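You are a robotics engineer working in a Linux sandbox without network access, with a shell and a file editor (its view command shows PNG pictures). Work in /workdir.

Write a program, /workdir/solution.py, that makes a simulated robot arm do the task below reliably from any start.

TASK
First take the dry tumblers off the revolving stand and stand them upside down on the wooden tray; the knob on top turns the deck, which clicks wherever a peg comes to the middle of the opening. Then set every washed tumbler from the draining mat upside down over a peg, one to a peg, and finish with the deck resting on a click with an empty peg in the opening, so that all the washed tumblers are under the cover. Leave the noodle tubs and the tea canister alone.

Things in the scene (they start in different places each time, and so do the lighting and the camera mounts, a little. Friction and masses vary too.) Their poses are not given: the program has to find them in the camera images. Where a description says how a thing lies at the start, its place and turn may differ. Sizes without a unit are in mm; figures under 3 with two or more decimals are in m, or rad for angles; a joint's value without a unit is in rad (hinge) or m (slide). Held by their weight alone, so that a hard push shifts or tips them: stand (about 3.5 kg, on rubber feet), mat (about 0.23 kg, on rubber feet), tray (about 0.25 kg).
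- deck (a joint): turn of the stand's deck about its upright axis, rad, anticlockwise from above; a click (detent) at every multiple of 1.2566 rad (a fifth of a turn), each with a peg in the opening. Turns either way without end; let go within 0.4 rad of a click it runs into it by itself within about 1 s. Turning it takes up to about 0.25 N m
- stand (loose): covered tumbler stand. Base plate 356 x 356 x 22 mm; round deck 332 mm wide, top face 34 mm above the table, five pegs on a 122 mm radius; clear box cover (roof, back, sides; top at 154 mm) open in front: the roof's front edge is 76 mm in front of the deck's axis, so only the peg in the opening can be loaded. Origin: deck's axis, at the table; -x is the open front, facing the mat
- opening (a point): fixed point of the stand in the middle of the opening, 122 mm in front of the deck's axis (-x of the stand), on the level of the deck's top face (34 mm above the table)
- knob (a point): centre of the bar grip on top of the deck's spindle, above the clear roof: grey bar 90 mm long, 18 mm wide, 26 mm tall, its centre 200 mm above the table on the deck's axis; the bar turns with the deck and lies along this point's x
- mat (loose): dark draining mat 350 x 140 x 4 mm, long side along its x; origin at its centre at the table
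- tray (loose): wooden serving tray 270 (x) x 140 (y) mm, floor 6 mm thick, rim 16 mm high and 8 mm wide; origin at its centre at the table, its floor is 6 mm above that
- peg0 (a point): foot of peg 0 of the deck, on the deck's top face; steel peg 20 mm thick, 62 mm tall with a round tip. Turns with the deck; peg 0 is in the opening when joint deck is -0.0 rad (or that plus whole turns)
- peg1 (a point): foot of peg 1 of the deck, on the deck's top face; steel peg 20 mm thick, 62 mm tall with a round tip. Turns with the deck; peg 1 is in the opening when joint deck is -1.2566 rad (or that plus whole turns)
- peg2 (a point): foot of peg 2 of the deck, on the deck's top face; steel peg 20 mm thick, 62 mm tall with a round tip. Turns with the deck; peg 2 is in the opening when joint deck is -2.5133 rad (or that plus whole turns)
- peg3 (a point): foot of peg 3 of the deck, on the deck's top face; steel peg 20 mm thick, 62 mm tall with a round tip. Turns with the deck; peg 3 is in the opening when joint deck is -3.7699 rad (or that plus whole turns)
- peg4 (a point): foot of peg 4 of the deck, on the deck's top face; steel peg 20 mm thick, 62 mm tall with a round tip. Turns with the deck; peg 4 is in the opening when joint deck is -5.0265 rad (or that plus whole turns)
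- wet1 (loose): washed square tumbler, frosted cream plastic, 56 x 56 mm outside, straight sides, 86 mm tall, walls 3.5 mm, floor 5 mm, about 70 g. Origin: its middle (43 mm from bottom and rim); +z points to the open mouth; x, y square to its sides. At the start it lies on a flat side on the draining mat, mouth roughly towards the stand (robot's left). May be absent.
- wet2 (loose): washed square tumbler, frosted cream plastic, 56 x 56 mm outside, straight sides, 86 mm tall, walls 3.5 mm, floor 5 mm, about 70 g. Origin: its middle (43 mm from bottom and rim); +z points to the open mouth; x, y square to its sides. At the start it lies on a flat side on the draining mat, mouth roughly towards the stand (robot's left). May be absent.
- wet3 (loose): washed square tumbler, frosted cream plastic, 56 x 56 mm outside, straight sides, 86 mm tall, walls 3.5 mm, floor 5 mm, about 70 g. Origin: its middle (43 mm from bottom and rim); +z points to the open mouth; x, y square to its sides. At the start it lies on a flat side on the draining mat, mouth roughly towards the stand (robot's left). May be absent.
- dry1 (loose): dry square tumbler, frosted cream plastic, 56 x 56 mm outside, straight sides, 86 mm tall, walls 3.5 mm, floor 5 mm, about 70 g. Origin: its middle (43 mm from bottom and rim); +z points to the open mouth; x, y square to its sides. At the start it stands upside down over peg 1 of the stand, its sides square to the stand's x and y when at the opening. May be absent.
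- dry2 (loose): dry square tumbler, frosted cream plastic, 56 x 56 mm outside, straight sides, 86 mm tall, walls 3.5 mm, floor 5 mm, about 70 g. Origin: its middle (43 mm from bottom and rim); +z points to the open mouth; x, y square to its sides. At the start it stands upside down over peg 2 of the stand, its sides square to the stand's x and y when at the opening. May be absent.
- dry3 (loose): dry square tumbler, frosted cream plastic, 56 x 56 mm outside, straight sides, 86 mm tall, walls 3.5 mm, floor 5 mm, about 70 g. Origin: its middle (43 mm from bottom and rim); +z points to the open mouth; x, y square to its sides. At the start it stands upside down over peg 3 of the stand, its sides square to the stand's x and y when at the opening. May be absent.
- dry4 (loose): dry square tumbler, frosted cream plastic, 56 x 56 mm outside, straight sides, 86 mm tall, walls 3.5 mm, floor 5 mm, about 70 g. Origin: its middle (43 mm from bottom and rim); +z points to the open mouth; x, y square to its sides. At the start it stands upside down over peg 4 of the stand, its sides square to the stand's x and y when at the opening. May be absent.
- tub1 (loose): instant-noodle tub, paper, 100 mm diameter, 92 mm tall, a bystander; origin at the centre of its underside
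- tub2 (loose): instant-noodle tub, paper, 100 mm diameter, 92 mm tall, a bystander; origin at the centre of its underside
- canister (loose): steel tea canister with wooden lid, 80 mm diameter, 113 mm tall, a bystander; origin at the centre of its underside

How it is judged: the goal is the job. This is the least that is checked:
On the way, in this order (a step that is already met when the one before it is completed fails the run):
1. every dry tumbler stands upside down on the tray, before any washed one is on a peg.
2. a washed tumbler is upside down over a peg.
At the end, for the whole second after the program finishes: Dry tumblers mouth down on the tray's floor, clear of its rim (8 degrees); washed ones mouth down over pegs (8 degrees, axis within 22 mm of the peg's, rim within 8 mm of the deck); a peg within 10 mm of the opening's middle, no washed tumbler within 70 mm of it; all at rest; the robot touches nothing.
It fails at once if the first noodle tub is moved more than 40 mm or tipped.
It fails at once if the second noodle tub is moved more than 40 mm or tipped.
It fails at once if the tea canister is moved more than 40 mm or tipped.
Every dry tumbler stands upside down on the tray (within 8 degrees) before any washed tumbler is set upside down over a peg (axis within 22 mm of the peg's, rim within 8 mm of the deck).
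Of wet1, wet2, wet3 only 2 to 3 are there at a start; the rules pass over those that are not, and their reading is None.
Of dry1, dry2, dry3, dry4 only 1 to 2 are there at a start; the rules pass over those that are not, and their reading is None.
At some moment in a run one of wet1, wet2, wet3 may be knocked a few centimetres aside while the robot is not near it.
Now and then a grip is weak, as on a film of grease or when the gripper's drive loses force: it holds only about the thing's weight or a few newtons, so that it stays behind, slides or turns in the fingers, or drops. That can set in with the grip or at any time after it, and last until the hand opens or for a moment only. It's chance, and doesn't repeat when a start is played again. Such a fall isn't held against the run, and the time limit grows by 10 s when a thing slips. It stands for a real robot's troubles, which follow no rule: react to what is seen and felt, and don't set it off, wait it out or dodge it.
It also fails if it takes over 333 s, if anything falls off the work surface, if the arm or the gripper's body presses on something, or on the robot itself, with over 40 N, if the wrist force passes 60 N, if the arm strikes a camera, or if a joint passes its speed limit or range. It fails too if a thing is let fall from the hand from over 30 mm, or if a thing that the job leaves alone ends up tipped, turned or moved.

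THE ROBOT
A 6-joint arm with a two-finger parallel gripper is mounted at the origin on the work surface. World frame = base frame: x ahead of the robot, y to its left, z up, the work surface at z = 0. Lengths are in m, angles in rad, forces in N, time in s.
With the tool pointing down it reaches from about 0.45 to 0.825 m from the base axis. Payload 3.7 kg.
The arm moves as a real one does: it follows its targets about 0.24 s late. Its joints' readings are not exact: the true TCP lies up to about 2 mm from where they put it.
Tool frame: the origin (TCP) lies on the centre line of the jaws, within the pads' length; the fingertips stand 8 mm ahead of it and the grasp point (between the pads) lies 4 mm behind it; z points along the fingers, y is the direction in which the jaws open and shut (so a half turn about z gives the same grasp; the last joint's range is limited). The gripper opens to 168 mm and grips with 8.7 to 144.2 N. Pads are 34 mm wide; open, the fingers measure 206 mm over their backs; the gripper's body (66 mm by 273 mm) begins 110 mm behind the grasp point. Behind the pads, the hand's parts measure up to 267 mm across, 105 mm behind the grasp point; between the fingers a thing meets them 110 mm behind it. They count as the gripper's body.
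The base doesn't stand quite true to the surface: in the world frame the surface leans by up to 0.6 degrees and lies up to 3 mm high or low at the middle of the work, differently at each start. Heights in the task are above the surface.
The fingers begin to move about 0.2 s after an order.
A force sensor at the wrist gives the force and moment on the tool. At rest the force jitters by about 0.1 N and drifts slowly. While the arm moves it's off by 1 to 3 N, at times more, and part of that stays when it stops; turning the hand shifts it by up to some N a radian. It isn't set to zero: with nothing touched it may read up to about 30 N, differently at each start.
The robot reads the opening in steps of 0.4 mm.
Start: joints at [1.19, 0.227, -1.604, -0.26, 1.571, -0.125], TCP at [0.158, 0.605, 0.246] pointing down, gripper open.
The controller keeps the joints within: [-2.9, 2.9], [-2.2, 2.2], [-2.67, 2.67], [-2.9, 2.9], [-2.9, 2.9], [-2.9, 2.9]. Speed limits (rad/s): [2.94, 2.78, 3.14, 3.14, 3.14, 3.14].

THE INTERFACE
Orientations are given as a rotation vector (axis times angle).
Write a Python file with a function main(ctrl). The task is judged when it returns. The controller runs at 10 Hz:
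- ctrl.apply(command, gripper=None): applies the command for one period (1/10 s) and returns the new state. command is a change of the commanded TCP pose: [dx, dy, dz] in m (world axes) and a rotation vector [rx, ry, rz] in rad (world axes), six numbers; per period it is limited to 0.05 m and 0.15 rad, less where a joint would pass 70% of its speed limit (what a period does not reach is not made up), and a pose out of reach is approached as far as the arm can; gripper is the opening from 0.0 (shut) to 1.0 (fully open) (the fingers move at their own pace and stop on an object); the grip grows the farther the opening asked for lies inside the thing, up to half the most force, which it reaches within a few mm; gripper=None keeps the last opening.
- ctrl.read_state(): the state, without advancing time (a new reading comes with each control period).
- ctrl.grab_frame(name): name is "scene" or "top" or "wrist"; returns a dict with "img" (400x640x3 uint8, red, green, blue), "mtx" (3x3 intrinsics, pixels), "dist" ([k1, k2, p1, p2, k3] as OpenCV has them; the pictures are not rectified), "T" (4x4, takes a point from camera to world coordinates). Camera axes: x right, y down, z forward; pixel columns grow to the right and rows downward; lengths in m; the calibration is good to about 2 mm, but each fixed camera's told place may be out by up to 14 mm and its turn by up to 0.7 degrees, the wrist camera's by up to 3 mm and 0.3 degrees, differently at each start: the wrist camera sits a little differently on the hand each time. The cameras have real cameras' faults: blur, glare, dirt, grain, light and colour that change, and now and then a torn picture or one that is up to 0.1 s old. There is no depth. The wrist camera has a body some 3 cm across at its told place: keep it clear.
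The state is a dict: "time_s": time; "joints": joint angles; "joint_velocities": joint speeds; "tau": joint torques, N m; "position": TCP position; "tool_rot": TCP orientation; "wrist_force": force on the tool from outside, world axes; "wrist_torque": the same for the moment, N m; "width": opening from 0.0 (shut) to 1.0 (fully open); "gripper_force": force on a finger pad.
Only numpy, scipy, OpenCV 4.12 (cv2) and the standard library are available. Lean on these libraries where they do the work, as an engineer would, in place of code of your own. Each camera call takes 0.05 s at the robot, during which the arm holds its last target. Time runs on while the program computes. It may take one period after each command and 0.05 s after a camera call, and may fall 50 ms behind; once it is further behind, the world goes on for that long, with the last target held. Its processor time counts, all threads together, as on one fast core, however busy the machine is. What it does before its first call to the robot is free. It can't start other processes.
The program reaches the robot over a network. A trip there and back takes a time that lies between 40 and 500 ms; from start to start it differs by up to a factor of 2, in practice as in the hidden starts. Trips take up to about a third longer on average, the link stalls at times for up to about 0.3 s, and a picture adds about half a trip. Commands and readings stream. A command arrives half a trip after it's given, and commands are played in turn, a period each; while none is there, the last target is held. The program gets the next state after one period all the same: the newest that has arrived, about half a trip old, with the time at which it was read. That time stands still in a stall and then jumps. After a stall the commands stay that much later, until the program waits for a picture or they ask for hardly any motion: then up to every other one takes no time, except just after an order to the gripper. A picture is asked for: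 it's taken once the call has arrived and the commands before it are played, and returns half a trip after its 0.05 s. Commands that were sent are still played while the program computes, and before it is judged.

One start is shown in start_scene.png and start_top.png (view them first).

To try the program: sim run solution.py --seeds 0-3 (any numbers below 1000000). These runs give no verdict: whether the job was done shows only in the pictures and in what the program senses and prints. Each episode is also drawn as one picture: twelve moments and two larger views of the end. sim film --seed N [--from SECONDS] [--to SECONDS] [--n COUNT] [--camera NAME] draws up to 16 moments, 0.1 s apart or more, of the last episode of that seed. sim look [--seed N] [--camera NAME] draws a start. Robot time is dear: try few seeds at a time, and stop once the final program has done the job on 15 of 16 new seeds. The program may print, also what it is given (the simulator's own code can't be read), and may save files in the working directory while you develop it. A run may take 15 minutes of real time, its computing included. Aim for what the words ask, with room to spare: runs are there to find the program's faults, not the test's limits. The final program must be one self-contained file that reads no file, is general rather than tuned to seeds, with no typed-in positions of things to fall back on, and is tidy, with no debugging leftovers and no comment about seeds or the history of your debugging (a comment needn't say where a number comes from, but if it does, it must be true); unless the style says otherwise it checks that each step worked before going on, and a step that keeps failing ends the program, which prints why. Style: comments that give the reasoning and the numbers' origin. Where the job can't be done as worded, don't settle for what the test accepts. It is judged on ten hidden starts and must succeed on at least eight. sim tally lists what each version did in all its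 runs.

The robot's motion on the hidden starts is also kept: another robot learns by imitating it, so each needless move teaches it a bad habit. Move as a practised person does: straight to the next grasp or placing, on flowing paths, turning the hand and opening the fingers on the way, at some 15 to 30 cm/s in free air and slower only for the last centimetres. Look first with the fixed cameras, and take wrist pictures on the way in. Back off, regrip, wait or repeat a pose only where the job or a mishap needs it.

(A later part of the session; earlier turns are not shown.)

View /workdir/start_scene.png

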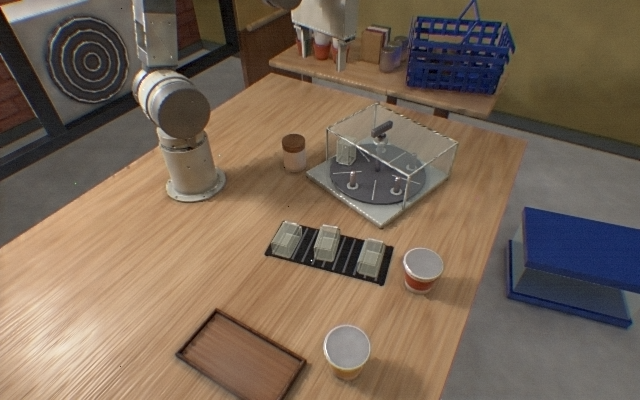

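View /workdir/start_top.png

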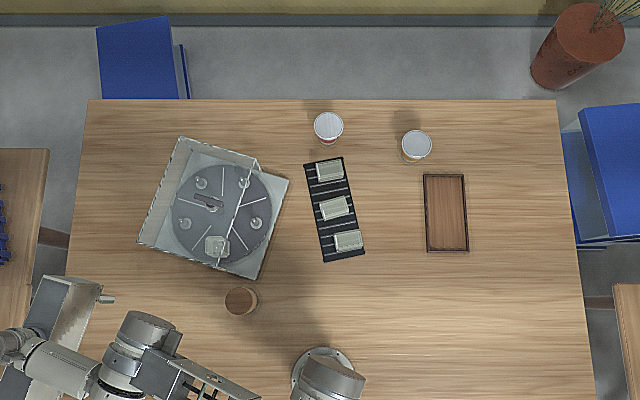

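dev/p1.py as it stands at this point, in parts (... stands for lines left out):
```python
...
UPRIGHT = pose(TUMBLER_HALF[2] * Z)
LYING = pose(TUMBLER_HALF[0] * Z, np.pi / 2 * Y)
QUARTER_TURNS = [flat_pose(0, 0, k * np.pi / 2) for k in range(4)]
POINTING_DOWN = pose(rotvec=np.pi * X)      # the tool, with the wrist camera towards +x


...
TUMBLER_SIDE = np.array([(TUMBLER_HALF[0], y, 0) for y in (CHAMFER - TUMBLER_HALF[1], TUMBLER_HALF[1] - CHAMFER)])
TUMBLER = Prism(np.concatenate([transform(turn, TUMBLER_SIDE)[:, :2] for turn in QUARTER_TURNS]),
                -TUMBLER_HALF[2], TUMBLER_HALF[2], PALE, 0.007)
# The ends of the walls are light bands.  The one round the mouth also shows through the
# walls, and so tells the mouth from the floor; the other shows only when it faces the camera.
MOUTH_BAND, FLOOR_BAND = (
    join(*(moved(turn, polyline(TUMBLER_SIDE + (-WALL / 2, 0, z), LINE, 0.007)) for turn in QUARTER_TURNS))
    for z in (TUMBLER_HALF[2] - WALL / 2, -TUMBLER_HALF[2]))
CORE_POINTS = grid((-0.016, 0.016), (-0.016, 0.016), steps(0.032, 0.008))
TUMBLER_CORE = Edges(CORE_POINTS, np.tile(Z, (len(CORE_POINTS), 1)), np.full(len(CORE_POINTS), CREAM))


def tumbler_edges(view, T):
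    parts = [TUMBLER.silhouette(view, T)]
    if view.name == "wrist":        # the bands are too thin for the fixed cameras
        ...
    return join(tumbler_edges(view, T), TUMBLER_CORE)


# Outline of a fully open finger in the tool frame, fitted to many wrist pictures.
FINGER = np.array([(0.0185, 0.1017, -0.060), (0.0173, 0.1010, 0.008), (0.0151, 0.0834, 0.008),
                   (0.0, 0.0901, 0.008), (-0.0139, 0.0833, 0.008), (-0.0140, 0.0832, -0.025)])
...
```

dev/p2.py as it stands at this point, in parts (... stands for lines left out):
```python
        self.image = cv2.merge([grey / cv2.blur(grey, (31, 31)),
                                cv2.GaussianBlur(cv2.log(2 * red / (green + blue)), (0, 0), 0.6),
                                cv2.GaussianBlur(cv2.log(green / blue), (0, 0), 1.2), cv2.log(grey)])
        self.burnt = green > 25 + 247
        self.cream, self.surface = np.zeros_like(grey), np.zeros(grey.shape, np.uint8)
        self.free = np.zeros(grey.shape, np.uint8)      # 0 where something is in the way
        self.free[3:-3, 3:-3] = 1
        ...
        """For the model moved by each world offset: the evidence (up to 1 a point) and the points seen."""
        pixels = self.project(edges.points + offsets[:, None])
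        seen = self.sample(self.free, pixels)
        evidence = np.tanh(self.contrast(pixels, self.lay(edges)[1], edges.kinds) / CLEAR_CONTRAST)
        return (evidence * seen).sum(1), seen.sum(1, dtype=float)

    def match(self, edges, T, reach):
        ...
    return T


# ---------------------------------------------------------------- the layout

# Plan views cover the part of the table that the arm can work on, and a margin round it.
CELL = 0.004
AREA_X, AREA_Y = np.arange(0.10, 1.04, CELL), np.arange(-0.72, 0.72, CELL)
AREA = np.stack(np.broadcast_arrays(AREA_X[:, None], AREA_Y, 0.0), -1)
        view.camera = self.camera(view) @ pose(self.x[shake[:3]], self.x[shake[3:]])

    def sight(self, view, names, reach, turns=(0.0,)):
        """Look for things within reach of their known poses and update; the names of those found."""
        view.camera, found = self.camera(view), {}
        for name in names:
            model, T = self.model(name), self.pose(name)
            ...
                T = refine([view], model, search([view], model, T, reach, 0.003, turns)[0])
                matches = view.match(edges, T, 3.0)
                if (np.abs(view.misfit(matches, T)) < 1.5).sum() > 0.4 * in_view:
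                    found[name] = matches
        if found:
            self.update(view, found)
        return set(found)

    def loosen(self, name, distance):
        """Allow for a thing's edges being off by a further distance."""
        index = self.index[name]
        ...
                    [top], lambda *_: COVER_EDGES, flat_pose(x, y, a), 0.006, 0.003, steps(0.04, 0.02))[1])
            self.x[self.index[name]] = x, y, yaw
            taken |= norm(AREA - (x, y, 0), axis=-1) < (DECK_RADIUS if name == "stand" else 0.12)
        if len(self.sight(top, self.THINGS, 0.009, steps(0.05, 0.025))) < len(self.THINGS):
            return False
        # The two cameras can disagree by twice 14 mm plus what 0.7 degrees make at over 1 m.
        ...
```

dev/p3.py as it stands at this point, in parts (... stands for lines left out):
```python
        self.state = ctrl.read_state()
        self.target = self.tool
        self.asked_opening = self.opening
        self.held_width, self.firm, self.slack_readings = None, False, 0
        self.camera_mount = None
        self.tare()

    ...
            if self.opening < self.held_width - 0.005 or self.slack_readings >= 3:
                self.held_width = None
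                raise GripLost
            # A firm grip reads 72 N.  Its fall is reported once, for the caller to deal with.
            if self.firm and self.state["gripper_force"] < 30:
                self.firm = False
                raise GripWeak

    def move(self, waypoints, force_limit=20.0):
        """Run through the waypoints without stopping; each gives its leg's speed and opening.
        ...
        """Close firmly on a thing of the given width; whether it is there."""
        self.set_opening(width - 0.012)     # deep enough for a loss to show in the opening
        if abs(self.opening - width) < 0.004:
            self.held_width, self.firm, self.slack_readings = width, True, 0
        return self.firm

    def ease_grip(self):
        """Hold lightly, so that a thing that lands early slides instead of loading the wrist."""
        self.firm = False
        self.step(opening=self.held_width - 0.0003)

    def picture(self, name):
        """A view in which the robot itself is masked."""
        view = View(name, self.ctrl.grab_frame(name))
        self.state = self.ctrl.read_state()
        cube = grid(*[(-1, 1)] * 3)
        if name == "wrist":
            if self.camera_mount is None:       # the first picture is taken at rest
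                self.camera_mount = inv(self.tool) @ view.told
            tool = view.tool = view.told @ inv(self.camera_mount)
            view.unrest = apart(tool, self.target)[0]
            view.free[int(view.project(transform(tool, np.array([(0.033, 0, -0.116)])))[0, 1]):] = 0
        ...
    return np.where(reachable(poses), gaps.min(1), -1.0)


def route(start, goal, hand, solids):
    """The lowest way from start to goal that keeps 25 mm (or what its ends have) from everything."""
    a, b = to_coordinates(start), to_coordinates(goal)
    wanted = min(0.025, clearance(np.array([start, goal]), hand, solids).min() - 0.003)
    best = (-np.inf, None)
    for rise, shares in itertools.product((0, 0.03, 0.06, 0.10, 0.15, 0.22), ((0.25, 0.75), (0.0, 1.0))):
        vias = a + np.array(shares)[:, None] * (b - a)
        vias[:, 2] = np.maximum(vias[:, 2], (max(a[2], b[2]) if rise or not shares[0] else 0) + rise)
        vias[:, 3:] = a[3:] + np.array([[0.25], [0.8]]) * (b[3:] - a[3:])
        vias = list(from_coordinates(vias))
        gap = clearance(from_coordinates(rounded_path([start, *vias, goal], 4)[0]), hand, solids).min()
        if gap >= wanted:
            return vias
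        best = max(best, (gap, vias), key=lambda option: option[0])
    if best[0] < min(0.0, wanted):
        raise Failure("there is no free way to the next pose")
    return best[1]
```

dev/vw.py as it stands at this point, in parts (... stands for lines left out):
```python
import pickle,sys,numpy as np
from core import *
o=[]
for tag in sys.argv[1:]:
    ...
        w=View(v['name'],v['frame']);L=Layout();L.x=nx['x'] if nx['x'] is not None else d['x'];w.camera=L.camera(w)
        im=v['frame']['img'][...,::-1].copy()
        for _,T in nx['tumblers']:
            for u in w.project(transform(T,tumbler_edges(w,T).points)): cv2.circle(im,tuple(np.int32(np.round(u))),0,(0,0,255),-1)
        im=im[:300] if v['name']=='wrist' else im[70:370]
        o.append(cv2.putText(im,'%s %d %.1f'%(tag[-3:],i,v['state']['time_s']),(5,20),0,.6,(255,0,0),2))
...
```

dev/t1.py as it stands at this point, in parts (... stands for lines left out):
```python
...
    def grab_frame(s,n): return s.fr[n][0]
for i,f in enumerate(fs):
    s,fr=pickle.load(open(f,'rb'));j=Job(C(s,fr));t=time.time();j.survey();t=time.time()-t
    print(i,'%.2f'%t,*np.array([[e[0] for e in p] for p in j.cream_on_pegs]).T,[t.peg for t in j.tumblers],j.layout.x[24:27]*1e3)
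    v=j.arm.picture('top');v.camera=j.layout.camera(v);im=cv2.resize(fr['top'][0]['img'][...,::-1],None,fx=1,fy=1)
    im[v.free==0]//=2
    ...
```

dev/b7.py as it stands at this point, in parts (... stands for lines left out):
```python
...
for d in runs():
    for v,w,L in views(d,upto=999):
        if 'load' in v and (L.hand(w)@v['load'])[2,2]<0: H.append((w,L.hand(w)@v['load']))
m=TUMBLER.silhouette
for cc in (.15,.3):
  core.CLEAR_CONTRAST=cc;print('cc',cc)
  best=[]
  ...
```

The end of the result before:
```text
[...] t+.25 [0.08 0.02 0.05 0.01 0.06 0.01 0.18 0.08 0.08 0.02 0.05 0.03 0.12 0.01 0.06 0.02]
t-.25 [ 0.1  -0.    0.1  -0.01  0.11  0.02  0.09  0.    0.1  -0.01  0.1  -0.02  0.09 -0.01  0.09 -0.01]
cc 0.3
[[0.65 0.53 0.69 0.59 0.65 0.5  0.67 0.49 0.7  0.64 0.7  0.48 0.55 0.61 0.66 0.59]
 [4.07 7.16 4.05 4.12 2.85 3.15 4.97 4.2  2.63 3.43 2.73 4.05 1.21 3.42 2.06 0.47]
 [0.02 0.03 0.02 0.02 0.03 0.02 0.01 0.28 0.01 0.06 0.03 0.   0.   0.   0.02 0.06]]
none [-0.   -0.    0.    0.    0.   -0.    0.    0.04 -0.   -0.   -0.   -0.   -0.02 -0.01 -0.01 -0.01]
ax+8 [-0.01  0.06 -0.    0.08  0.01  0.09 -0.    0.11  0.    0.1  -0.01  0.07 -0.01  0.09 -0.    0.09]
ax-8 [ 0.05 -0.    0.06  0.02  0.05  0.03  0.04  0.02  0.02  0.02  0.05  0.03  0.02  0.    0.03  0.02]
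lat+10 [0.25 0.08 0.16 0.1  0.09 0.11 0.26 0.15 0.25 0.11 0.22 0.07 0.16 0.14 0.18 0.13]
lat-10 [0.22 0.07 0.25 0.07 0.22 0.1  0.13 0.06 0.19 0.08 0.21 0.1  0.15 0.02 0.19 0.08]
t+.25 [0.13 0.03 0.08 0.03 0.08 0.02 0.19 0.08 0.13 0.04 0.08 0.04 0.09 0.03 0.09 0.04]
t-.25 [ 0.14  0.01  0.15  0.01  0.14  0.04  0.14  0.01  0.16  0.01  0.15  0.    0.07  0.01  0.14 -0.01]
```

```bash
cd /workdir; cat > dev/b9.py <<'E'
from bench import *
import os
np.set_printoptions(precision=2,suppress=True,linewidth=200)
if not os.path.exists('data/rows2.pkl'):
  R=[]
  for d in runs():
    for v,w,L in views(d,upto=999):
        for washed,T in v['tumblers']+[(0,L.pose('tray')@pose((x,0,TRAY_FLOOR))@UPSIDE_DOWN) for x in (-.06,.06)]:
            if 'load' in v or w.share_seen(transform(T,TUMBLER.edges.points))<.8 or norm(w.camera[:3,3]-T[:3,3])>.42 or L.local('stand',T[:3,3])[0]>-.1: continue
            T,_=search([w],tumbler_shape,T,.012,.003,steps(.3,.1));T=refine([w],TUMBLER.silhouette,T);sc=score([w],tumbler_shape,T)
            if sc>.55: R.append((w,T,v['frame']['img'],sc,d['tag'][-3:],v['state']['time_s']))
  pickle.dump(R,open('data/rows2.pkl','wb'))
R=pickle.load(open('data/rows2.pkl','rb'));O=[]
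for w,T,img,sc,tag,t in R:
    c=unit(w.camera[:3,3]-T[:3,3])@T[:3,2]
    if abs(c)<.55 or abs(T[2,2])<.5: continue
    E=T if c>0 else T@pose(rotvec=np.pi*X)
    lg=np.log(cv2.GaussianBlur(img.astype('f4'),(0,0),.5)+25);r=np.arange(.016,.0305,.001)
    prof=np.array([w.at(lg,transform(E@q,grid(r,steps(.014,.002),[.043]))).reshape(len(r),-1,3).mean(1) for q in QUARTER_TURNS])
    B=prof[...,2];Yl=prof[...,1]-prof[...,2]
    g=np.array([max(min(b[i+2:i+4].max(),b[i-3:i-1].max())-b[i] for i in (6,7,8,9)) for b in B])
    O.append((c>0,round(c,2),tag,t,sc,np.sort(g),(B[:,9:13].max(1)-B[:,:4].mean(1)).mean(),(Yl[:,9:13].min(1)-Yl[:,:4].mean(1)).mean(),(B[:,9:13].max(1)-B[:,7:9].mean(1)).mean()))
for o in sorted(O,key=lambda o:o[:2]):print('%d %.2f %s %.1f %.2f'%o[:5],o[5],'%.2f %.3f %.2f'%o[6:])
E
export OMP_NUM_THREADS=1; python3 dev/b9.py
```

```text
0 -0.99 468 18.8 0.71 [0.07 0.18 0.19 0.29] -0.03 -0.009 0.17
0 -0.99 441 18.4 0.80 [0.21 0.21 0.22 0.27] -0.05 0.001 0.22
0 -0.99 368 17.7 0.82 [0.04 0.05 0.15 0.32] -0.01 0.004 0.13
0 -0.99 465 17.8 0.81 [-0.01  0.11  0.15  0.24] -0.02 -0.009 0.14
0 -0.99 305 18.2 0.82 [0.07 0.11 0.21 0.36] -0.01 -0.007 0.19
0 -0.99 497 18.0 0.80 [0.07 0.16 0.22 0.3 ] -0.03 -0.004 0.18
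0 -0.99 664 18.9 0.80 [0.1  0.11 0.2  0.21] -0.05 -0.002 0.14
0 -0.99 448 22.2 0.81 [0.08 0.09 0.21 0.46] 0.00 -0.012 0.23
0 -0.96 468 9.9 0.62 [0.08 0.08 0.13 0.14] -0.03 -0.027 0.09
0 -0.96 441 9.4 0.81 [0.13 0.14 0.23 0.25] -0.02 -0.040 0.16
0 -0.96 465 9.2 0.75 [0.01 0.05 0.06 0.06] -0.03 -0.011 0.04
0 -0.96 305 9.6 0.78 [0.06 0.06 0.06 0.09] -0.06 -0.014 0.06
0 -0.96 497 9.6 0.77 [0.04 0.13 0.16 0.23] -0.02 -0.041 0.12
0 -0.96 664 9.9 0.78 [0.05 0.06 0.1  0.14] 0.02 -0.035 0.09
0 -0.96 448 9.0 0.72 [0.06 0.06 0.06 0.07] -0.07 -0.009 0.05
0 -0.94 497 20.2 0.74 [0.13 0.17 0.19 0.19] -0.07 0.002 0.16
0 -0.93 468 20.9 0.79 [0.12 0.16 0.18 0.2 ] -0.06 -0.005 0.15
0 -0.93 441 16.6 0.79 [0.04 0.11 0.25 0.27] -0.07 0.007 0.14
0 -0.93 441 20.5 0.81 [0.18 0.19 0.21 0.24] -0.06 0.005 0.19
0 -0.93 368 19.9 0.80 [0.07 0.12 0.15 0.19] -0.04 0.019 0.12
0 -0.93 465 20.0 0.78 [0.11 0.14 0.17 0.18] -0.04 -0.000 0.15
0 -0.93 305 16.7 0.79 [-0.05  0.22  0.25  0.3 ] 0.00 0.003 0.20
0 -0.93 305 20.3 0.81 [0.13 0.17 0.19 0.25] -0.06 0.003 0.17
0 -0.93 497 16.5 0.79 [-0.03  0.07  0.23  0.24] -0.01 0.003 0.11
0 -0.93 664 21.1 0.78 [0.08 0.09 0.1  0.11] -0.06 0.005 0.09
0 -0.93 448 24.3 0.80 [0.13 0.16 0.16 0.23] -0.07 0.001 0.16
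0 -0.92 468 17.0 0.64 [0.02 0.06 0.21 0.25] -0.07 -0.002 0.12
0 -0.92 368 16.2 0.76 [0.   0.22 0.22 0.23] -0.12 0.039 0.13
0 -0.92 465 16.2 0.70 [0.08 0.1  0.21 0.21] 0.01 -0.003 0.18
0 -0.92 664 17.3 0.73 [-0.    0.12  0.17  0.2 ] 0.03 -0.007 0.12
0 -0.92 448 20.6 0.78 [0.07 0.23 0.26 0.26] -0.08 0.006 0.21
0 -0.88 465 51.1 0.80 [0.15 0.17 0.17 0.26] -0.08 -0.001 0.17
1 0.86 305 46.5 0.76 [-0.12 -0.04  0.    0.07] 0.42 -0.072 0.16
1 0.92 465 51.1 0.59 [-0.1  -0.08 -0.07 -0.01] 0.45 -0.106 0.14
1 0.93 305 51.6 0.80 [-0.07 -0.07 -0.05 -0.  ] 0.32 -0.080 0.13
1 0.94 441 48.6 0.77 [-0.18 -0.05 -0.    0.01] 0.30 -0.060 0.12
1 0.94 497 47.9 0.72 [-0.15 -0.07 -0.05 -0.03] 0.55 -0.025 0.15
1 0.94 448 53.1 0.76 [-0.12 -0.11 -0.04 -0.03] 0.49 -0.013 0.17
1 0.99 441 47.4 0.69 [-0.11 -0.02 -0.02  0.01] 0.24 -0.073 0.14
1 0.99 305 48.3 0.81 [-0.12 -0.09 -0.05 -0.05] 0.40 -0.041 0.11
1 0.99 497 46.7 0.76 [-0.1  -0.1  -0.02  0.01] 0.35 -0.012 0.09
1 0.99 448 51.8 0.57 [-0.24 -0.17 -0.11 -0.05] 0.64 0.003 0.17
```

```bash
cd /workdir/dev; python3 - <<'E'
from ed import sub
s=open('p1.py').read()
a=s.index('# The ends of the walls are light');b=s.index('CORE_POINTS =')
s=s[:a]+'''# Round the floor, the ends of the walls show as a light band.
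FLOOR_BAND = join(*(moved(turn, polyline(TUMBLER_SIDE - (WALL / 2, 0, TUMBLER_HALF[2]), LINE, 0.007))
                    for turn in QUARTER_TURNS))
'''+s[b:]
a=s.index('def tumbler_edges(');b=s.index('# Outline of a fully')
s=s[:a]+'''def resting_tumbler(view, T):
    """Outline and colour, which are the same whichever end the mouth is at."""
    return join(TUMBLER.silhouette(view, T), TUMBLER_CORE)


def held_tumbler(view, T):
    """Colour is no help in front of the fingers, but the floor's band is when it faces the camera."""
    to_camera = unit(view.camera[:3, 3] - T[:3, 3] + TUMBLER_HALF[2] * T[:3, 2])
    silhouette = TUMBLER.silhouette(view, T)
    return join(silhouette, FLOOR_BAND) if to_camera @ T[:3, 2] < -0.5 else silhouette


'''+s[b:]
s=s.replace('''POINTING_DOWN = pose(rotvec=np.pi * X) ''','''END_FOR_END = pose(rotvec=np.pi * X)
POINTING_DOWN = pose(rotvec=np.pi * X) ''')
open('p1.py','w').write(s)
sub('p2','''        self.burnt = green > 25 + 247
''','''        self.blue, self.burnt = cv2.log(blue), green > 25 + 247
        self.clear_contrast = CLEAR_CONTRAST
''','''edges.kinds) / CLEAR_CONTRAST)
        return (evidence''','''edges.kinds) / self.clear_contrast)
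        return (evidence''',
'''        """Look for things within reach of their known poses and update; the names of those found."""
        view.camera, found = self.camera(view), {}''','''        """Look for things within reach of their known poses and update; those found and those missed."""
        view.camera, found, missed = self.camera(view), {}, []''','''                    found[name] = matches
        if found:
            self.update(view, found)
        return set(found)''','''                    found[name] = matches
                else:
                    missed.append(name)
        if found:
            self.update(view, found)
        return list(found), missed''','steps(0.05, 0.025))) < len','steps(0.05, 0.025))[0]) < len',
'''    return T


# ---------------------------------------------------------------- the layout''','''    return T


def fit_tumbler(views, T, reach, turn):
    """Pose and score of a resting tumbler within a level shift and a turn of pose T."""
    T, _ = search(views, resting_tumbler, T, reach, 0.003, steps(turn, 0.1))
    T = refine(views, TUMBLER.silhouette, T)
    return T, score(views, resting_tumbler, T)


def mouth_evidence(view, T):
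    """Positive if a wrist view shows the mouth where pose T has it, negative if at the other end.

    The mouth has a glossy white band.  In labelled pictures, an end facing the camera had its
    border at least 0.24 bluer (in log) than its middle if it was the mouth, and at most 0.03 if
    not; from the side, the mouth's end was usually 0.1 to 0.5 whiter than the other.
    """
    def values(image, T, xs, zs):
        return view.at(image, transform(T, grid(xs, steps(0.014, 0.002), zs))).mean(0)

    def whiteness(T, z):
        side = [TUMBLER_HALF[0]]
        return values(view.blue, T, side, [z]) - 3 * values(view.image, T, side, [z])[YELLOWNESS]

    if view.name != "wrist" or view.share_seen(transform(T, TUMBLER.edges.points)) < 0.8:
        return 0.0
    to_camera = unit(view.camera[:3, 3] - T[:3, 3])
    along = to_camera @ T[:3, 2]
    if abs(along) > 0.85:
        near_end, end = (T if along > 0 else T @ END_FOR_END), [TUMBLER_HALF[2]]
        lighter = np.mean([max(values(view.blue, near_end @ turn, [x], end) for x in (0.025, 0.026, 0.027, 0.028))
                           - values(view.blue, near_end @ turn, (0.016, 0.018), end) for turn in QUARTER_TURNS])
        return np.sign(along) * (lighter - 0.12)
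    if abs(along) < 0.62 and abs(T[2, 2]) < 0.5:
        whiter = []
        for end in (T, T @ END_FOR_END):
            wall = max((end @ turn for turn in QUARTER_TURNS), key=lambda W: W[:3, 0] @ to_camera)
            whiter.append(max(whiteness(wall, z) for z in (0.039, 0.0405, 0.042)) - whiteness(wall, 0.032))
        return whiter[0] - whiter[1]
    return 0.0


# ---------------------------------------------------------------- the layout''')

s=open('p3.py').read()
a=s.index('def route(')
s=s[:a]+'''def route(start, goal, hand, solids):
    """Two via poses for the lowest way that keeps 25 mm (or what its ends have) from everything."""
    a, b = to_coordinates(start), to_coordinates(goal)
    wanted = min(0.025, clearance(np.array([start, goal]), hand, solids).min() - 0.003)
    best = (-np.inf, None)
    # The tumbler travels low, so that it has less far to fall.  As a last resort the hand goes
    # by way of pointing down at middle reach, which is well within every joint's range.
    for by_middle, rise, shares in itertools.product((False, True), (0, 0.03, 0.06, 0.10, 0.15, 0.22),
                                                     ((0.25, 0.75), (0.0, 1.0))):
        vias = a + np.array(shares)[:, None] * (b - a)
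        vias[:, 2] = np.maximum(vias[:, 2], (max(a[2], b[2]) if rise or not shares[0] else 0) + rise)
        vias[:, 3:] = a[3:] + np.array([[0.25], [0.8]]) * (b[3:] - a[3:])
        if by_middle:
            vias[:, :2], vias[:, 3:6] = unit(vias[:, :2]) * np.clip(norm(vias[:, :2], axis=1), 0.55, 0.7)[:, None], -Z
        vias = list(from_coordinates(vias))
        gap = clearance(from_coordinates(rounded_path([start, *vias, goal], 4)[0]), hand, solids).min()
        if gap >= wanted:
            return vias
        best = max(best, (gap, vias), key=lambda option: option[0])
    if best[0] < min(0.0, wanted) - 0.005:
        raise Failure("there is no free way to the next pose")
    return best[1]
'''
a=s.index('    def ease_grip(');b=s.index('    def picture(')
s=s[:a]+'''    def ease_grip(self):
        """Go towards a grip of 13 N, so that a thing that lands early slides instead of loading the wrist.

        The grip grows by about 40 N for each millimetre asked for inside the thing (measured).
        The opening is read too coarsely to hit the force at once, so call this twice.
        """
        force, self.firm = self.state["gripper_force"], False
        if self.asked_opening < self.opening - 0.003:
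            if force > 30:
                self.step(opening=self.opening - 0.0003)
        elif force > 17:
            self.step(opening=self.asked_opening + min((force - 13) / 45e3, 0.0005))

'''+s[b:]
open('p3.py','w').write(s)
sub('p3','''            # A firm grip reads 72 N.  Its fall is reported once, for the caller to deal with.
            if self.firm and self.state["gripper_force"] < 30:
                self.firm = False
                raise GripWeak
''','''            # A firm grip reads 72 N.  If it fails while the thing is still just over its place,
            # the thing can go back; later there is nowhere better to take it than its goal.
            if self.firm and self.state["gripper_force"] < 30:
                self.firm = False
                if apart(self.tool, self.gripped_at)[0] < 0.04:
                    raise GripWeak
''','''            self.held_width, self.firm, self.slack_readings = width, True, 0
''','''            self.held_width, self.firm, self.slack_readings, self.gripped_at = width, True, 0, self.target
''','''self.slack_readings = None, False, 0
''','''self.slack_readings, self.gripped_at = None, False, 0, None
''')

s=open('p4.py').read()
# planner
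a=s.index('def grasps(');b=s.index('def pose_costs(')
s=s[:a]+'''def grasps(T):
    """Tool poses and widths for taking a tumbler at pose T with level jaws.

    The pads go to its balance point, where its weight has no lever to turn it in a weak grip.
    A grip over the two ends is only for one that has something close beside it.
    """
    for axis, half in enumerate(TUMBLER_HALF):
        jaw = T[:3, axis]
        if abs(jaw[2]) > 0.71:
            continue
        endways = axis == 2
        centre = T[:3, 3] + (0 if endways else BALANCE_POINT) * T[:3, 2]
        down = unit(jaw * jaw[2] - Z)
        for slant, y in itertools.product([0.0] if endways else np.radians(steps(60, 7.5)), (jaw, -jaw)):
            z = np.cos(slant) * down + np.sin(slant) * np.cross(jaw, down)
            tool = np.eye(4)
            tool[:3] = np.column_stack([np.cross(y, z), y, z, centre - GRASP_POINT * z])
            yield tool, 2 * half


'''+s[b:]
s=s.replace(''' + norm(tools[:, :3, 3] - start[:3, 3], axis=1)
             )''',''' + norm(tools[:, :3, 3] - start[:3, 3], axis=1))''')
a=s.index('    # 15 mm of play on each');b=s.index('            for i in np.argsort(costs)')
s=s[:a]+'''    # Play between the open pads and the tumbler, how far up the pads take it, and the extra
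    # cost: a narrow opening fits beside a neighbour, a high grip clears the stand's plate.
    for play, rise, extra in ((0.030, 0, 0), (0.008, 0, 0.5), (0.020, 0.016, 1.0), (0.008, 0.016, 1.5)):
        for width in np.unique(widths):
            options = shifted(tools[widths == width], rise * Z)
            costs = (pose_costs(options, -APPROACH * options[:, :3, 2], hand_spheres(width + play), solids)
                     + 0.15 * np.abs(joint6(options) - joint6(start)) + extra + 20 * (width - widths.min())
                     + np.maximum(-options[:, 2, 0], 0))        # the camera sees best from above
'''+s[b:]
s=s.replace('''                        best = plan._replace(cost=plan.cost + costs[i])
    return best''','''                        best = plan._replace(cost=plan.cost + costs[i])
        if best.cost < 3.2 + extra:     # about what a free transfer costs; no need to try further
            break
    return best''')
s=s.replace('''        self.strayed = False        # it has been dropped or pushed, so its pose is less certain
''','''        self.strayed = False        # it has been dropped or pushed, so its pose is less certain
        self.mouth_evidence = np.inf        # for the mouth being where the pose has it
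''').replace('''    @property
    def pose(self):
        return self.layout.pose(self.frame) @ self.local
''','''    def weigh_mouth(self, view):
        """Add what a view says of which end is open, and turn the pose round if it was wrong."""
        self.mouth_evidence += mouth_evidence(view, self.pose)
        if self.mouth_evidence < 0:
            self.local, self.mouth_evidence = self.local @ END_FOR_END, -self.mouth_evidence

    def found_at(self, T):
        """Take on a pose whose two ends have not been told apart."""
        distance, along = apart(T, self.pose)[0], T[:3, 2] @ self.pose[:3, 2]
        self.put(T if along > 0 else T @ END_FOR_END)
        self.strayed = True
        # One that has only slid is most likely still the same way round.
        if abs(along) < 0.6 or distance > 0.12:
            self.mouth_evidence = 0.0
        elif distance > 0.02:
            self.mouth_evidence = min(self.mouth_evidence, 0.2)
        if self.peg is None:
            self.local = self.local @ END_FOR_END
            if self.peg is None:
                self.local = self.local @ END_FOR_END
            else:       # only its mouth can have gone over a peg
                self.mouth_evidence = np.inf
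        else:
            self.mouth_evidence = np.inf

    @property
    def pose(self):
        return self.layout.pose(self.frame) @ self.local
''')
s=s.replace('''        if self.peg is None:
            self.local = self.local @ END_FOR_END
            if self.peg is None:
                self.local = self.local @ END_FOR_END
            else:       # only its mouth can have gone over a peg
                self.mouth_evidence = np.inf
        else:
            self.mouth_evidence = np.inf
''','''        if self.peg is not None:        # only its mouth can have gone over a peg
            self.local, self.mouth_evidence = self.local if self.mouth_down else self.local @ END_FOR_END, np.inf
''').replace('''self.frame == "deck" and self.mouth_down
''','''self.frame == "deck" and abs(self.local[2, 2]) > 0.98
''')
s=s.replace('''    SURE, LIKELY = 0.68, 0.48       # scores of a tumbler's fit
''','''    # Scores of a tumbler's fit.  True ones are near 0.8, and down to 0.5 in glare; an
    # outline laid over an empty place stays below 0.5.
    SURE, LIKELY, POSSIBLE = 0.70, 0.58, 0.45
''').replace('self.fit(views, poses','fit_tumbler(views, poses')
a=s.index('    @staticmethod\n    def fit(');b=s.index('    # -- moving')
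s=s[:a]+'''    def look(self, names, settle=3):
        """Take a wrist picture, update the named things from it, and zero the force."""
        for _ in range(settle):
            self.arm.step()
        for _ in range(2):      # a picture may be torn
            view = self.arm.picture("wrist")
            found, missed = self.layout.sight(view, names, 0.009 if self.stand_measured else 0.036)
            if found or not missed:
                break
        self.arm.tare()
        self.layout.mark_cream(view)
        return view, found

    def confirm(self, view, tumbler):
        """Whether a tumbler that has just been let go stands between the fingers as it should."""
        T, fit = fit_tumbler([view], tumbler.pose, 0.009, 0.1)
        self.say(f"DBG confirm {fit:.2f} {np.round(apart(T, tumbler.pose), 3)}")
        return fit > self.POSSIBLE

    def account_for(self, views, wanted, near=None, reach=0.14):
        """Bring the poses of the loose tumblers in view up to date; the score of the wanted one.

        Those that are not where they were are hunted for, the wanted one around `near`.
        """
        fits = {}
        for tumbler in self.tumblers:
            seeing = [view for view in views if view.share_seen(transform(tumbler.pose, CORE_POINTS)) > 0.7]
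            if seeing and (tumbler is wanted or not (tumbler.done or tumbler.peg is not None)):
                fits[tumbler] = fit_tumbler(seeing, tumbler.pose, 0.012, 0.2)
                self.say(f"DBG fit {tumbler is wanted} {fits[tumbler][1]:.2f} {np.round(apart(fits[tumbler][0], tumbler.pose), 3)}")
        fits.setdefault(wanted, (wanted.pose, 0.0))
        missing = [t for t, (_, fit) in fits.items() if fit < (self.SURE if t is wanted else self.LIKELY)]
        for tumbler in fits.keys() - set(missing):
            tumbler.put(fits[tumbler][0])
        if not missing:
            return fits[wanted][1]
        taken, found = [t.pose for t in self.tumblers if t not in missing], []
        for tumbler in sorted(missing, key=lambda t: t is wanted):
            centre = near if tumbler is wanted and near is not None else tumbler.pose[:3, 3]
            found.append(self.hunt(views, centre, reach, taken))
            if found[-1][1] > self.LIKELY:
                taken.append(found[-1][0])
        # One that was at rest is the one found nearest to its old pose; a dropped one is what is left.
        moves = [[(0.1 if t is wanted and near is not None else 1.0)
                  * (apart(t.pose, T)[0] + 0.05 * norm(np.cross(t.pose[:3, 2], T[:3, 2])) + (fit < self.LIKELY))
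                  for T, fit in found] for t in missing]
        for i, j in zip(*linear_sum_assignment(moves)):
            tumbler = missing[i]
            self.say(f"DBG hunt {tumbler is wanted} {found[j][1]:.2f} {np.round(found[j][0][:3, 3], 3)} {np.round(found[j][0][:3, 2], 2)}")
            if found[j][1] > max(self.LIKELY, fits[tumbler][1] + 0.03):
                tumbler.found_at(found[j][0])
                fits[tumbler] = found[j]
            elif fits[tumbler][1] > self.LIKELY:
                tumbler.put(fits[tumbler][0])
        return fits[wanted][1]

    def hunt(self, views, near, reach, taken):
        """The likeliest pose and score of a tumbler within reach of a point, other than at the taken poses."""
        layout = self.layout
        masks = [view.free.copy() for view in views]
        for view, T in itertools.product(views, taken):
            view.hide(transform(T, 1.08 * TUMBLER.edges.points))
        spots = grid(steps(reach, 0.012), steps(reach, 0.012), [0.0]) + near
        distances = norm(spots - near, axis=1)
        spots[:, 2] -= layout.height_above_floor(spots)
        # However it rests, a tumbler fills the 36 mm cube that is 30 mm above its spot.
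        cube = grid(*[steps(0.018, 0.018)] * 3) + 0.030 * Z
        cube = Edges(cube + near, np.tile(Z, (len(cube), 1)), np.full(len(cube), CREAM))
        total, seen = np.sum([view.evidence(cube, spots - near) for view in views], 0)
        cream = total / (seen + 20) - 0.3 * distances
        cream[(distances > reach) | (np.abs(norm(spots, axis=1) - 0.6) > 0.32) | (spots[:, 0] < AREA_X[0])] = -np.inf
        for T, radius in [(T, 0.045) for T in taken] + [(T, r + 0.025) for T, r, _ in self.bystander_poses()]:
            cream[norm((spots - T[:3, 3])[:, :2], axis=1) < radius] = -np.inf
        candidates = []
        for _ in range(3):
            spot = spots[cream.argmax()]
            cream[norm(spots - spot, axis=1) < 0.05] = -np.inf
            for rest, period in ((LYING, np.pi), (UPSIDE_DOWN, np.pi / 2)):
                candidates.append(search(views, resting_tumbler, layout.floor(spot) @ rest, 0.028, 0.004,
                                         np.arange(0, period, 0.16)))
            if max(fit for _, fit in candidates) > self.SURE:
                break
        best = (candidates[0][0], 0.0)
        for T, _ in sorted(candidates, key=lambda candidate: -candidate[1])[:2]:
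            T, fit = self.settle(views, T)
            if fit > best[1] and all(apart(T, other)[0] > 0.045 for other in taken):
                best = (T, fit)
            if best[1] > self.SURE + 0.05:
                break
        for view, mask in zip(views, masks):
            view.free = mask
        return best

    def settle(self, views, T):
        """Refine a tumbler's pose, letting it lean where it lies across an edge; pose and score."""
        def resting(T):
            return shifted(T, -self.layout.height_above_floor(transform(T, TUMBLER.edges.points)).min() * Z)

        level = shifted(T, (np.abs(T[2, :3]) @ TUMBLER_HALF - self.layout.height_above_floor(T[:3, 3])) * Z)
        level, fit = fit_tumbler(views, level, 0.012, 0.1)
        floors = self.layout.height_above_floor(transform(level, TUMBLER.edges.points) * (1, 1, 0))
        if fit > self.SURE and np.ptp(floors) < MAT_TOP + 0.002:
            return level, fit
        a, b = T[:3, :3].T[np.argsort(np.abs(T[2, :3]))[:2]]
        leaning, _ = max((search(views, resting_tumbler, resting(nudged(level, np.r_[0, 0, 0, u * a + v * b])),
                                 0.016, 0.004, steps(0.15, 0.15)) for u, v in grid(*[steps(0.4, 0.2)] * 2)),
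                         key=lambda result: result[1])
        leaning = refine(views, TUMBLER.silhouette, refine(views, TUMBLER.silhouette, leaning, IN_SPACE), IN_SPACE)
        leaning_fit = score(views, resting_tumbler, leaning)
        return (leaning, leaning_fit) if leaning_fit > fit + 0.04 else (level, fit)

    def load_in_hand(self, view, load):
        """The held tumbler's pose in the tool frame if it has clearly slipped, else None."""
        view.clear_contrast = 2 * CLEAR_CONTRAST        # its edges are near and strong
        hand = self.layout.hand(view)
        freedoms = in_plane(hand[:3, [2, 0, 1]].T)      # flat pads leave it only these three
        _, fit = search([view], held_tumbler, hand @ load, 0.003, 0.001, steps(0.04, 0.04), freedoms)
        T, _ = search([view], held_tumbler, hand @ load, 0.039, 0.003, steps(0.8, 0.1), freedoms)
        T = refine([view], held_tumbler, T, freedoms)
        distance, turn = apart(T, hand @ load)
        # Without a slip, the best fit gained at most 0.04 in recorded pictures.
        gain = score([view], held_tumbler, T) - fit
        self.say(f"DBG hand {fit:.2f} {gain:.2f} {distance:.3f} {turn:.2f}")
        return inv(hand) @ T if gain > 0.05 + 0.1 * turn and distance + 0.04 * turn > 0.007 else None

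'''+s[b:]
s=s.replace('''    def solids(self, without=None):''','''    def bystander_poses(self):
        return [(self.layout.pose("mat") @ T, radius, height) for T, radius, height in self.bystanders]

    def solids(self, without=None):''').replace('''*(upright(layout.pose("mat") @ T, radius + 0.005, height) for T, radius, height in self.bystanders),''','''*(upright(T, radius + 0.005, height) for T, radius, height in self.bystander_poses()),''').replace('''        mat = self.layout.pose("mat")
        return min(to_edge''','''        return min(to_edge''').replace('norm((mat @ at - T)[:2, 3]) - radius for at, radius, _ in self.bystanders','norm((at - T)[:2, 3]) - radius for at, radius, _ in self.bystander_poses()')
s=s.replace('''with the camera on the stand's open side.''','''with the camera on the stand's side of the hand.''').replace('flat_pose(-PEG_CIRCLE, 0, np.pi) @ POINTING_DOWN','flat_pose(-PEG_CIRCLE, 0, 0) @ POINTING_DOWN')
a=s.index('    def pick(');b=s.index('    def run(')
s=s[:a]+'''    def pick(self, tumbler):
        """Go to a tumbler, look, and grip it; the plan and its height, or None to think again."""
        arm = self.arm
        plan, height = self.plan(tumbler)
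        if plan.grasp is None:
            raise Failure("a tumbler lies where the hand cannot take it")
        hover = tumbler.pose @ inv(plan.grasp.load) @ pose(-APPROACH * Z)
        self.travel(hover, plan.grasp.opening)
        view, _ = self.look(["stand", "mat"])
        if tumbler.peg is not None:     # the peg keeps it in place, even if glare hides it
            T, fit = fit_tumbler([view], tumbler.pose, 0.012, 0.7 if tumbler.strayed else 0.1)
            self.say(f"DBG onpeg {fit:.2f} {np.round(apart(T, tumbler.pose), 3)}")
            if fit > self.POSSIBLE:
                tumbler.put(T)
        elif self.account_for([view], tumbler) > self.LIKELY:
            tumbler.weigh_mouth(view)
        else:
            raise Astray
        plan, height = self.plan(tumbler)
        if plan.grasp is None:
            return None
        tool = tumbler.pose @ inv(plan.grasp.load)
        shift, turn = apart(tool @ pose(-APPROACH * Z), hover)
        if shift > 0.05 or turn > 0.6:      # too far to go without planning the way and a new look
            return None
        # Any correction is made before the fingertips come alongside the tumbler.
        lined_up = tool @ pose(-(APPROACH if shift > 0.012 else 0.055) * Z)
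        tight = tumbler.strayed or plan.grasp.opening < plan.grasp.width + 0.02
        arm.move([Waypoint(lined_up, NEAR, plan.grasp.opening), Waypoint(tool, 1.5 * SLOW if tight else NEAR)], 10.0)
        if arm.grip(plan.grasp.width):
            return plan, height
        if tumbler.peg is None or tumbler.strayed or arm.opening > plan.grasp.width:
            raise Astray
        self.say("there is no tumbler on this peg after all")
        self.tumblers.remove(tumbler)
        self.leave(APPROACH)
        return None

    def grip_again(self, tumbler, grasp):
        """Lower a weakly held tumbler back to where it was taken and take a fresh grip."""
        arm = self.arm
        self.say("the grip is weak; gripping again")
        if apart(arm.target, arm.gripped_at)[0] > 0.001:
            with suppress(Bumped):
                arm.move([Waypoint(arm.gripped_at, 2 * SLOW)], 8.0)
        arm.set_opening(grasp.opening)
        if not (apart(arm.target, arm.gripped_at)[0] < 0.005 and self.confirm(self.look([], settle=0)[0], tumbler)
                and arm.grip(grasp.width)):
            raise Astray

    def carry(self, tumbler, grasp, hover, lift):
        """Take the held tumbler to a hover pose, first lifting it straight up."""
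        arm = self.arm
        for _ in range(5):
            self.way_out = [Waypoint(shifted(arm.target, lift * Z), 1.5 * NEAR)] if lift else []
            try:
                return self.travel(hover, carrying=tumbler, load=grasp.load)
            except GripWeak:
                self.grip_again(tumbler, grasp)
            except Bumped:
                self.say("the carried tumbler met something; lifting it higher")
                lift, arm.firm = 0.04, False
        raise Failure("a tumbler cannot be carried to its place")

    def place(self, tumbler, plan, height):
        """Carry the held tumbler to its goal, set it down and let go."""
        arm, grasp = self.arm, plan.grasp
        hover = shifted(plan.goal @ inv(grasp.load), height * Z)
        self.carry(tumbler, grasp, hover, OVER_FLOOR if tumbler.peg is None else OVER_PEG)
        trusted, blocked = arm.firm and not tumbler.strayed, 0
        for _ in range(5):
            arm.ease_grip()
            view, _ = self.look(["stand", "tray"])
            arm.ease_grip()
            arm.watch(np.inf)
            slipped = self.load_in_hand(view, grasp.load)
            if slipped is not None:
                self.say("the tumbler has slipped in the fingers; allowing for that")
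                grasp, trusted = grasp._replace(load=slipped), False
            # If no slip explains why it would not go on, it is set down and looked at afresh.
            plan, height = self.plan(tumbler, grasp, halfway=blocked > (slipped is not None))
            if not np.isfinite(plan.cost):
                raise Failure("the held tumbler cannot be set down anywhere")
            tool = plan.goal @ inv(grasp.load)
            shift, turn = apart(shifted(tool, height * Z), hover)
            hover = shifted(tool, height * Z)
            if shift > 0.012 or turn > 0.1:
                self.carry(tumbler, grasp, hover, 0.0)
                if shift > 0.06:
                    continue
            speed = NEAR if trusted else 1.5 * SLOW
            # After a slip its height in the hand is uncertain, so go on down until it is felt to land.
            with suppress(Bumped):
                arm.move([Waypoint(shifted(hover, -0.012 * Z), speed), Waypoint(shifted(tool, 0.012 * Z), speed),
                          Waypoint(tool if trusted else shifted(tool, -0.004 * Z), SLOW)], 7.0)
            # A stop this far up the peg means that the tumbler sits on the peg's tip.
            if height < OVER_PEG or apart(arm.target, tool)[0] < 0.6 * PEG_HEIGHT:
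                break
            self.say("the tumbler does not go over the peg")
            trusted, blocked = False, blocked + 1
            arm.move([Waypoint(hover, NEAR)], np.inf)
        else:
            raise Failure("a tumbler cannot be set down in its place")
        self.say(f"DBG down {np.round(arm.force, 1)} {arm.state['gripper_force']:.0f} {apart(arm.target, tool)[0]:.3f}")
        arm.set_opening(grasp.opening)
        tumbler.put(plan.goal)
        if blocked and not tumbler.done and tumbler.strayed:
            tumbler.mouth_evidence = -0.05      # most likely it was the floor that met the peg
        if not self.confirm(self.look([], settle=0)[0], tumbler):
            raise Astray
        self.leave(RETREAT)

    def transfer(self, tumbler):
        """One attempt at taking a tumbler to its place, or to a halfway station."""
        try:
            picked = self.pick(tumbler)
            if picked:
                self.place(tumbler, *picked)
        except (Interrupted, Astray) as mishap:
            self.say({Bumped: "the hand met something", GripLost: "the tumbler slipped out of the fingers"}
                     .get(type(mishap), "the tumbler is not where it should be") + "; looking for it")
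            self.recover(tumbler, dropped=isinstance(mishap, GripLost))

    # -- after a mishap

    def recover(self, tumbler, dropped):
        """Find a tumbler that has gone astray, and any others that it has knocked."""
        arm = self.arm
        near = (arm.tool if dropped else tumbler.pose)[:3, 3]
        arm.set_opening(max(arm.opening, 2 * TUMBLER_HALF[0] + 0.030))
        tumbler.strayed = True
        if self.layout.height_above_floor(arm.target[:3, 3]) < 0.07:        # the fingers would hide it
            arm.move([Waypoint(arm.target @ pose(-0.06 * Z), NEAR)], np.inf)
        for attempt in range(5):
            views = [self.look(Layout.THINGS)[0], arm.picture("scene"), arm.picture("top")]
            for view in views[1:]:
                view.camera = self.layout.camera(view)
                self.layout.mark_cream(view)
            fit = self.account_for(views, tumbler, near, 0.25 + 0.12 * attempt)
            if fit > self.LIKELY:
                near = tumbler.pose[:3, 3]
                tumbler.weigh_mouth(views[0])
                self.say(f"DBG mouth {tumbler.mouth_evidence:.2f} {np.round(tumbler.pose[:3, 2], 2)}")
                if (fit > self.SURE and tumbler.mouth_evidence > 0.07) or attempt >= 2:
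                    return
            with suppress(Bumped):
                self.travel(self.vantage(near, attempt))
        raise Failure("a tumbler that went astray cannot be found")

    def vantage(self, point, attempt):
        """A pose from which the wrist camera looks down on a point, from a new side each attempt."""
        point = self.layout.floor(point)[:3, 3]
        options = np.array([flat_pose(*point[:2], yaw, height) @ pose((-back, 0, 0)) @ POINTING_DOWN
                            for yaw, height, back in grid(steps(np.pi, np.pi / 6), (0.16, 0.20, 0.26), (0.05, 0.11, 0.17))])
        gaps = clearance(options, hand_spheres(self.arm.opening), self.solids())
        turns = np.abs(joint6(options) - joint6(self.arm.target))
        offsets = norm(options[:, :3, 3] - point, axis=1)
        costs = np.where(gaps > 0.025, 0.1 * np.abs(turns - (1.5 if attempt else 0)) + 3 * offsets, np.inf)
        if np.isinf(costs.min()):
            raise Failure("a tumbler has gone out of the arm's reach")
        return options[costs.argmin()]

    # -- the whole

'''+s[b:]
s=s.replace('''            for _ in range(12):
''','''            for _ in range(20):
''').replace('''        self.look(["stand"])


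def main''','''        view, _ = self.look(["stand"])
        a = self.layout.deck_angle
        self.read_deck(view)
        self.say(f"DBG deck {wrap(a - self.layout.deck_angle):.2f}")


def main''')
open('p4.py','w').write(s)
E
cd ..; sh dev/build.sh; sed -i 's/tumbler_edges(w,T)/TUMBLER.silhouette(w,T)/; s/L.x=nx\[.x.\] if nx\[.x.\] is not None else d\[.x.\];w.camera=L.camera(w)/xx=nx["x"] if nx["x"] is not None else d["x"];L.x[:len(xx)]=xx;w.tool=w.told@inv(MOUNT) if v["name"]=="wrist" else None;w.camera=L.camera(w)/; s/from core import/from bench import/' dev/vw.py; sed -i 's/tumbler_shape/resting_tumbler/g' dev/b*.py
export OMP_NUM_THREADS=1; python3 dev/t1.py 2>&1 | sed 's/np.float64//g' | grep -vE 'pegs' | head -5; sed -i 's/\*np.array(\[\[e\[0\] for e in p\] for p in j.cream_on_pegs\]).T,//' dev/t1.py;  python3 dev/t1.py 2>&1 | sed 's/np.float64//g' | grep -vE 'pegs'
cat > dev/b10.py <<'E'
from bench import *
R=pickle.load(open('data/rows2.pkl','rb'));E=[]
for w,T,img,sc,tag,t in R:
    w.blue=np.log(cv2.GaussianBlur(img.astype('f4'),(0,0),.8)+25)[...,2].copy();E.append((round(T[2,2]),mouth_evidence(w,T)))
for k in (-1,0,1):print(k,np.round(sorted(e for c,e in E if c==k and e),2))
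E
python3 dev/b10.py; sed -i 's/m=TUMBLER.silhouette/m=held_tumbler/;s/for cc in (.15,.3)/for cc in (.3,)/;s/.008,0/.012,0/g' dev/b7.py; sed -i 's/^  best=\[\]/  best=[]\n  for w,_ in H:w.clear_contrast=cc/' dev/b7.py; python3 dev/b7.py
```

```text
Traceback (most recent call last):
  File "/workdir/dev/t1.py", line 11, in <module>
IndexError: invalid index to scalar variable.
0 0.45 [1, 3, None, None] [0. 0. 0.]
   0.05 [((3.11), 38, 1.1), ((3.09), 38, 1.1)]
1 0.45 [1, 4, None, None, None] [0. 0. 0.]
   0.15 [((3.3), 45, 1.7), ((3.24), 45, 1.7), ((3.23), 45, 1.7)]
2 0.44 [1, None, None] [0. 0. 0.]
   0.04 [((3.1), 38, 1.5), ((3.16), 38, 1.5)]
3 0.43 [4, None, None, None] [0. 0. 0.]
   0.08 [((3.15), 38, 1.3), ((3.07), 38, 1.3), ((3.1), 38, 1.3)]
4 0.43 [4, None, None] [0. 0. 0.]
   0.05 [((3.17), 38, 1.6), ((3.13), 38, 1.6)]
5 0.43 [4, None, None, None] [0. 0. 0.]
   0.07 [((3.07), 38, 1.4), ((3.06), 38, 1.4), ((3.19), 38, 1.4)]
6 0.43 [1, 2, None, None, None] [0. 0. 0.]
   0.16 [((3.32), 38, 1.6), ((3.29), 38, 1.6), ((3.24), 38, 1.6)]
7 0.43 [1, None, None] [0. 0. 0.]
   0.07 [((3.11), 38, 1.1), ((3.36), 45, 1.3)]
8 0.42 [2, 3, None, None] [0. 0. 0.]
   0.05 [((3.15), 38, 1.4), ((3.16), 38, 1.4)]
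9 0.43 [2, None, None, None] [0. 0. 0.]
   0.10 [((3.14), 38, 1.3), ((4.18), 30, 1.1), ((3.22), 30, 1.2)]
10 0.43 [2, None, None] [0. 0. 0.]
   0.09 [((3.28), 38, 1.6), ((3.25), 38, 1.6)]
11 0.44 [1, 4, None, None] [0. 0. 0.]
   0.28 [((13.56), 60, 1.7), ((13.61), 60, 1.7)]
12 0.43 [1, 4, None, None] [0. 0. 0.]
   0.06 [((3.18), 38, 1.5), ((3.63), 45, 1.6)]
13 0.43 [3, 4, None, None] [0. 0. 0.]
   0.06 [((3.1), 37, 1.5), ((3.11), 38, 1.5)]
14 0.43 [4, None, None, None] [0. 0. 0.]
   0.10 [((3.24), 38, 1.2), ((3.14), 38, 1.2), ((3.11), 38, 1.2)]
15 0.44 [1, 2, None, None, None] [0. 0. 0.]
   0.15 [((3.31), 38, 1.6), ((3.31), 38, 1.6), ((3.29), 38, 1.6)]
-1 [0.09 0.11 0.13 0.13 0.14 0.14 0.14 0.15 0.15 0.16 0.16 0.16 0.16 0.16
 0.17 0.17 0.18 0.18 0.19 0.19 0.19 0.2  0.2  0.2  0.2  0.2  0.21 0.21
 0.21 0.21 0.22 0.24]
0 [-0.41 -0.11 -0.02  0.06  0.06  0.08  0.08  0.08  0.12  0.13  0.15  0.15
  0.15  0.16  0.17  0.17  0.18  0.18  0.18  0.18  0.18  0.19  0.19  0.2
  0.21  0.21  0.21  0.21  0.21  0.21  0.21  0.22  0.22  0.23  0.23  0.23
  0.24  0.25  0.25  0.25  0.26  0.26  0.27  0.27  0.28  0.28  0.3   0.3
  0.31  0.31  0.31  0.32  0.33  0.34  0.34  0.35  0.36  0.37  0.37  0.38
  0.38  0.4   0.4   0.4   0.42  0.43  0.44  0.45  0.46  0.46  0.47  0.47
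  0.47  0.47  0.47  0.49  0.5   0.5   0.5   0.51  0.52  0.52  0.55  0.55
  0.6   0.62  0.62]
1 [0.12 0.17 0.19 0.22 0.26 0.3  0.31 0.37 0.42 0.52]
cc 0.3
[[0.6  0.53 0.62 0.59 0.62 0.5  0.65 0.49 0.72 0.64 0.68 0.48 0.51 0.61 0.68 0.59]
 [3.88 7.16 3.83 4.12 3.61 3.15 5.38 5.82 2.96 3.43 3.25 4.05 3.17 3.42 2.39 0.47]
 [0.   0.03 0.01 0.02 0.01 0.02 0.01 0.13 0.   0.06 0.01 0.   0.01 0.   0.   0.06]]
none [-0.   -0.   -0.01  0.   -0.   -0.    0.01  0.04  0.   -0.    0.   -0.   -0.01 -0.01  0.   -0.01]
ax+8 [0.11 0.09 0.1  0.09 0.13 0.1  0.06 0.1  0.14 0.11 0.13 0.11 0.09 0.11 0.18 0.11]
ax-8 [0.15 0.02 0.17 0.04 0.15 0.03 0.11 0.02 0.17 0.04 0.18 0.03 0.08 0.07 0.17 0.03]
lat+10 [0.24 0.08 0.19 0.1  0.1  0.11 0.28 0.15 0.29 0.11 0.24 0.07 0.17 0.14 0.24 0.13]
lat-10 [0.2  0.07 0.19 0.07 0.2  0.1  0.14 0.06 0.2  0.08 0.21 0.1  0.12 0.02 0.2  0.08]
t+.25 [0.15 0.03 0.08 0.03 0.08 0.02 0.21 0.08 0.2  0.04 0.13 0.04 0.09 0.03 0.13 0.04]
t-.25 [ 0.16  0.01  0.17  0.01  0.14  0.04  0.2   0.02  0.21  0.01  0.19  0.    0.12  0.01  0.21 -0.01]
```

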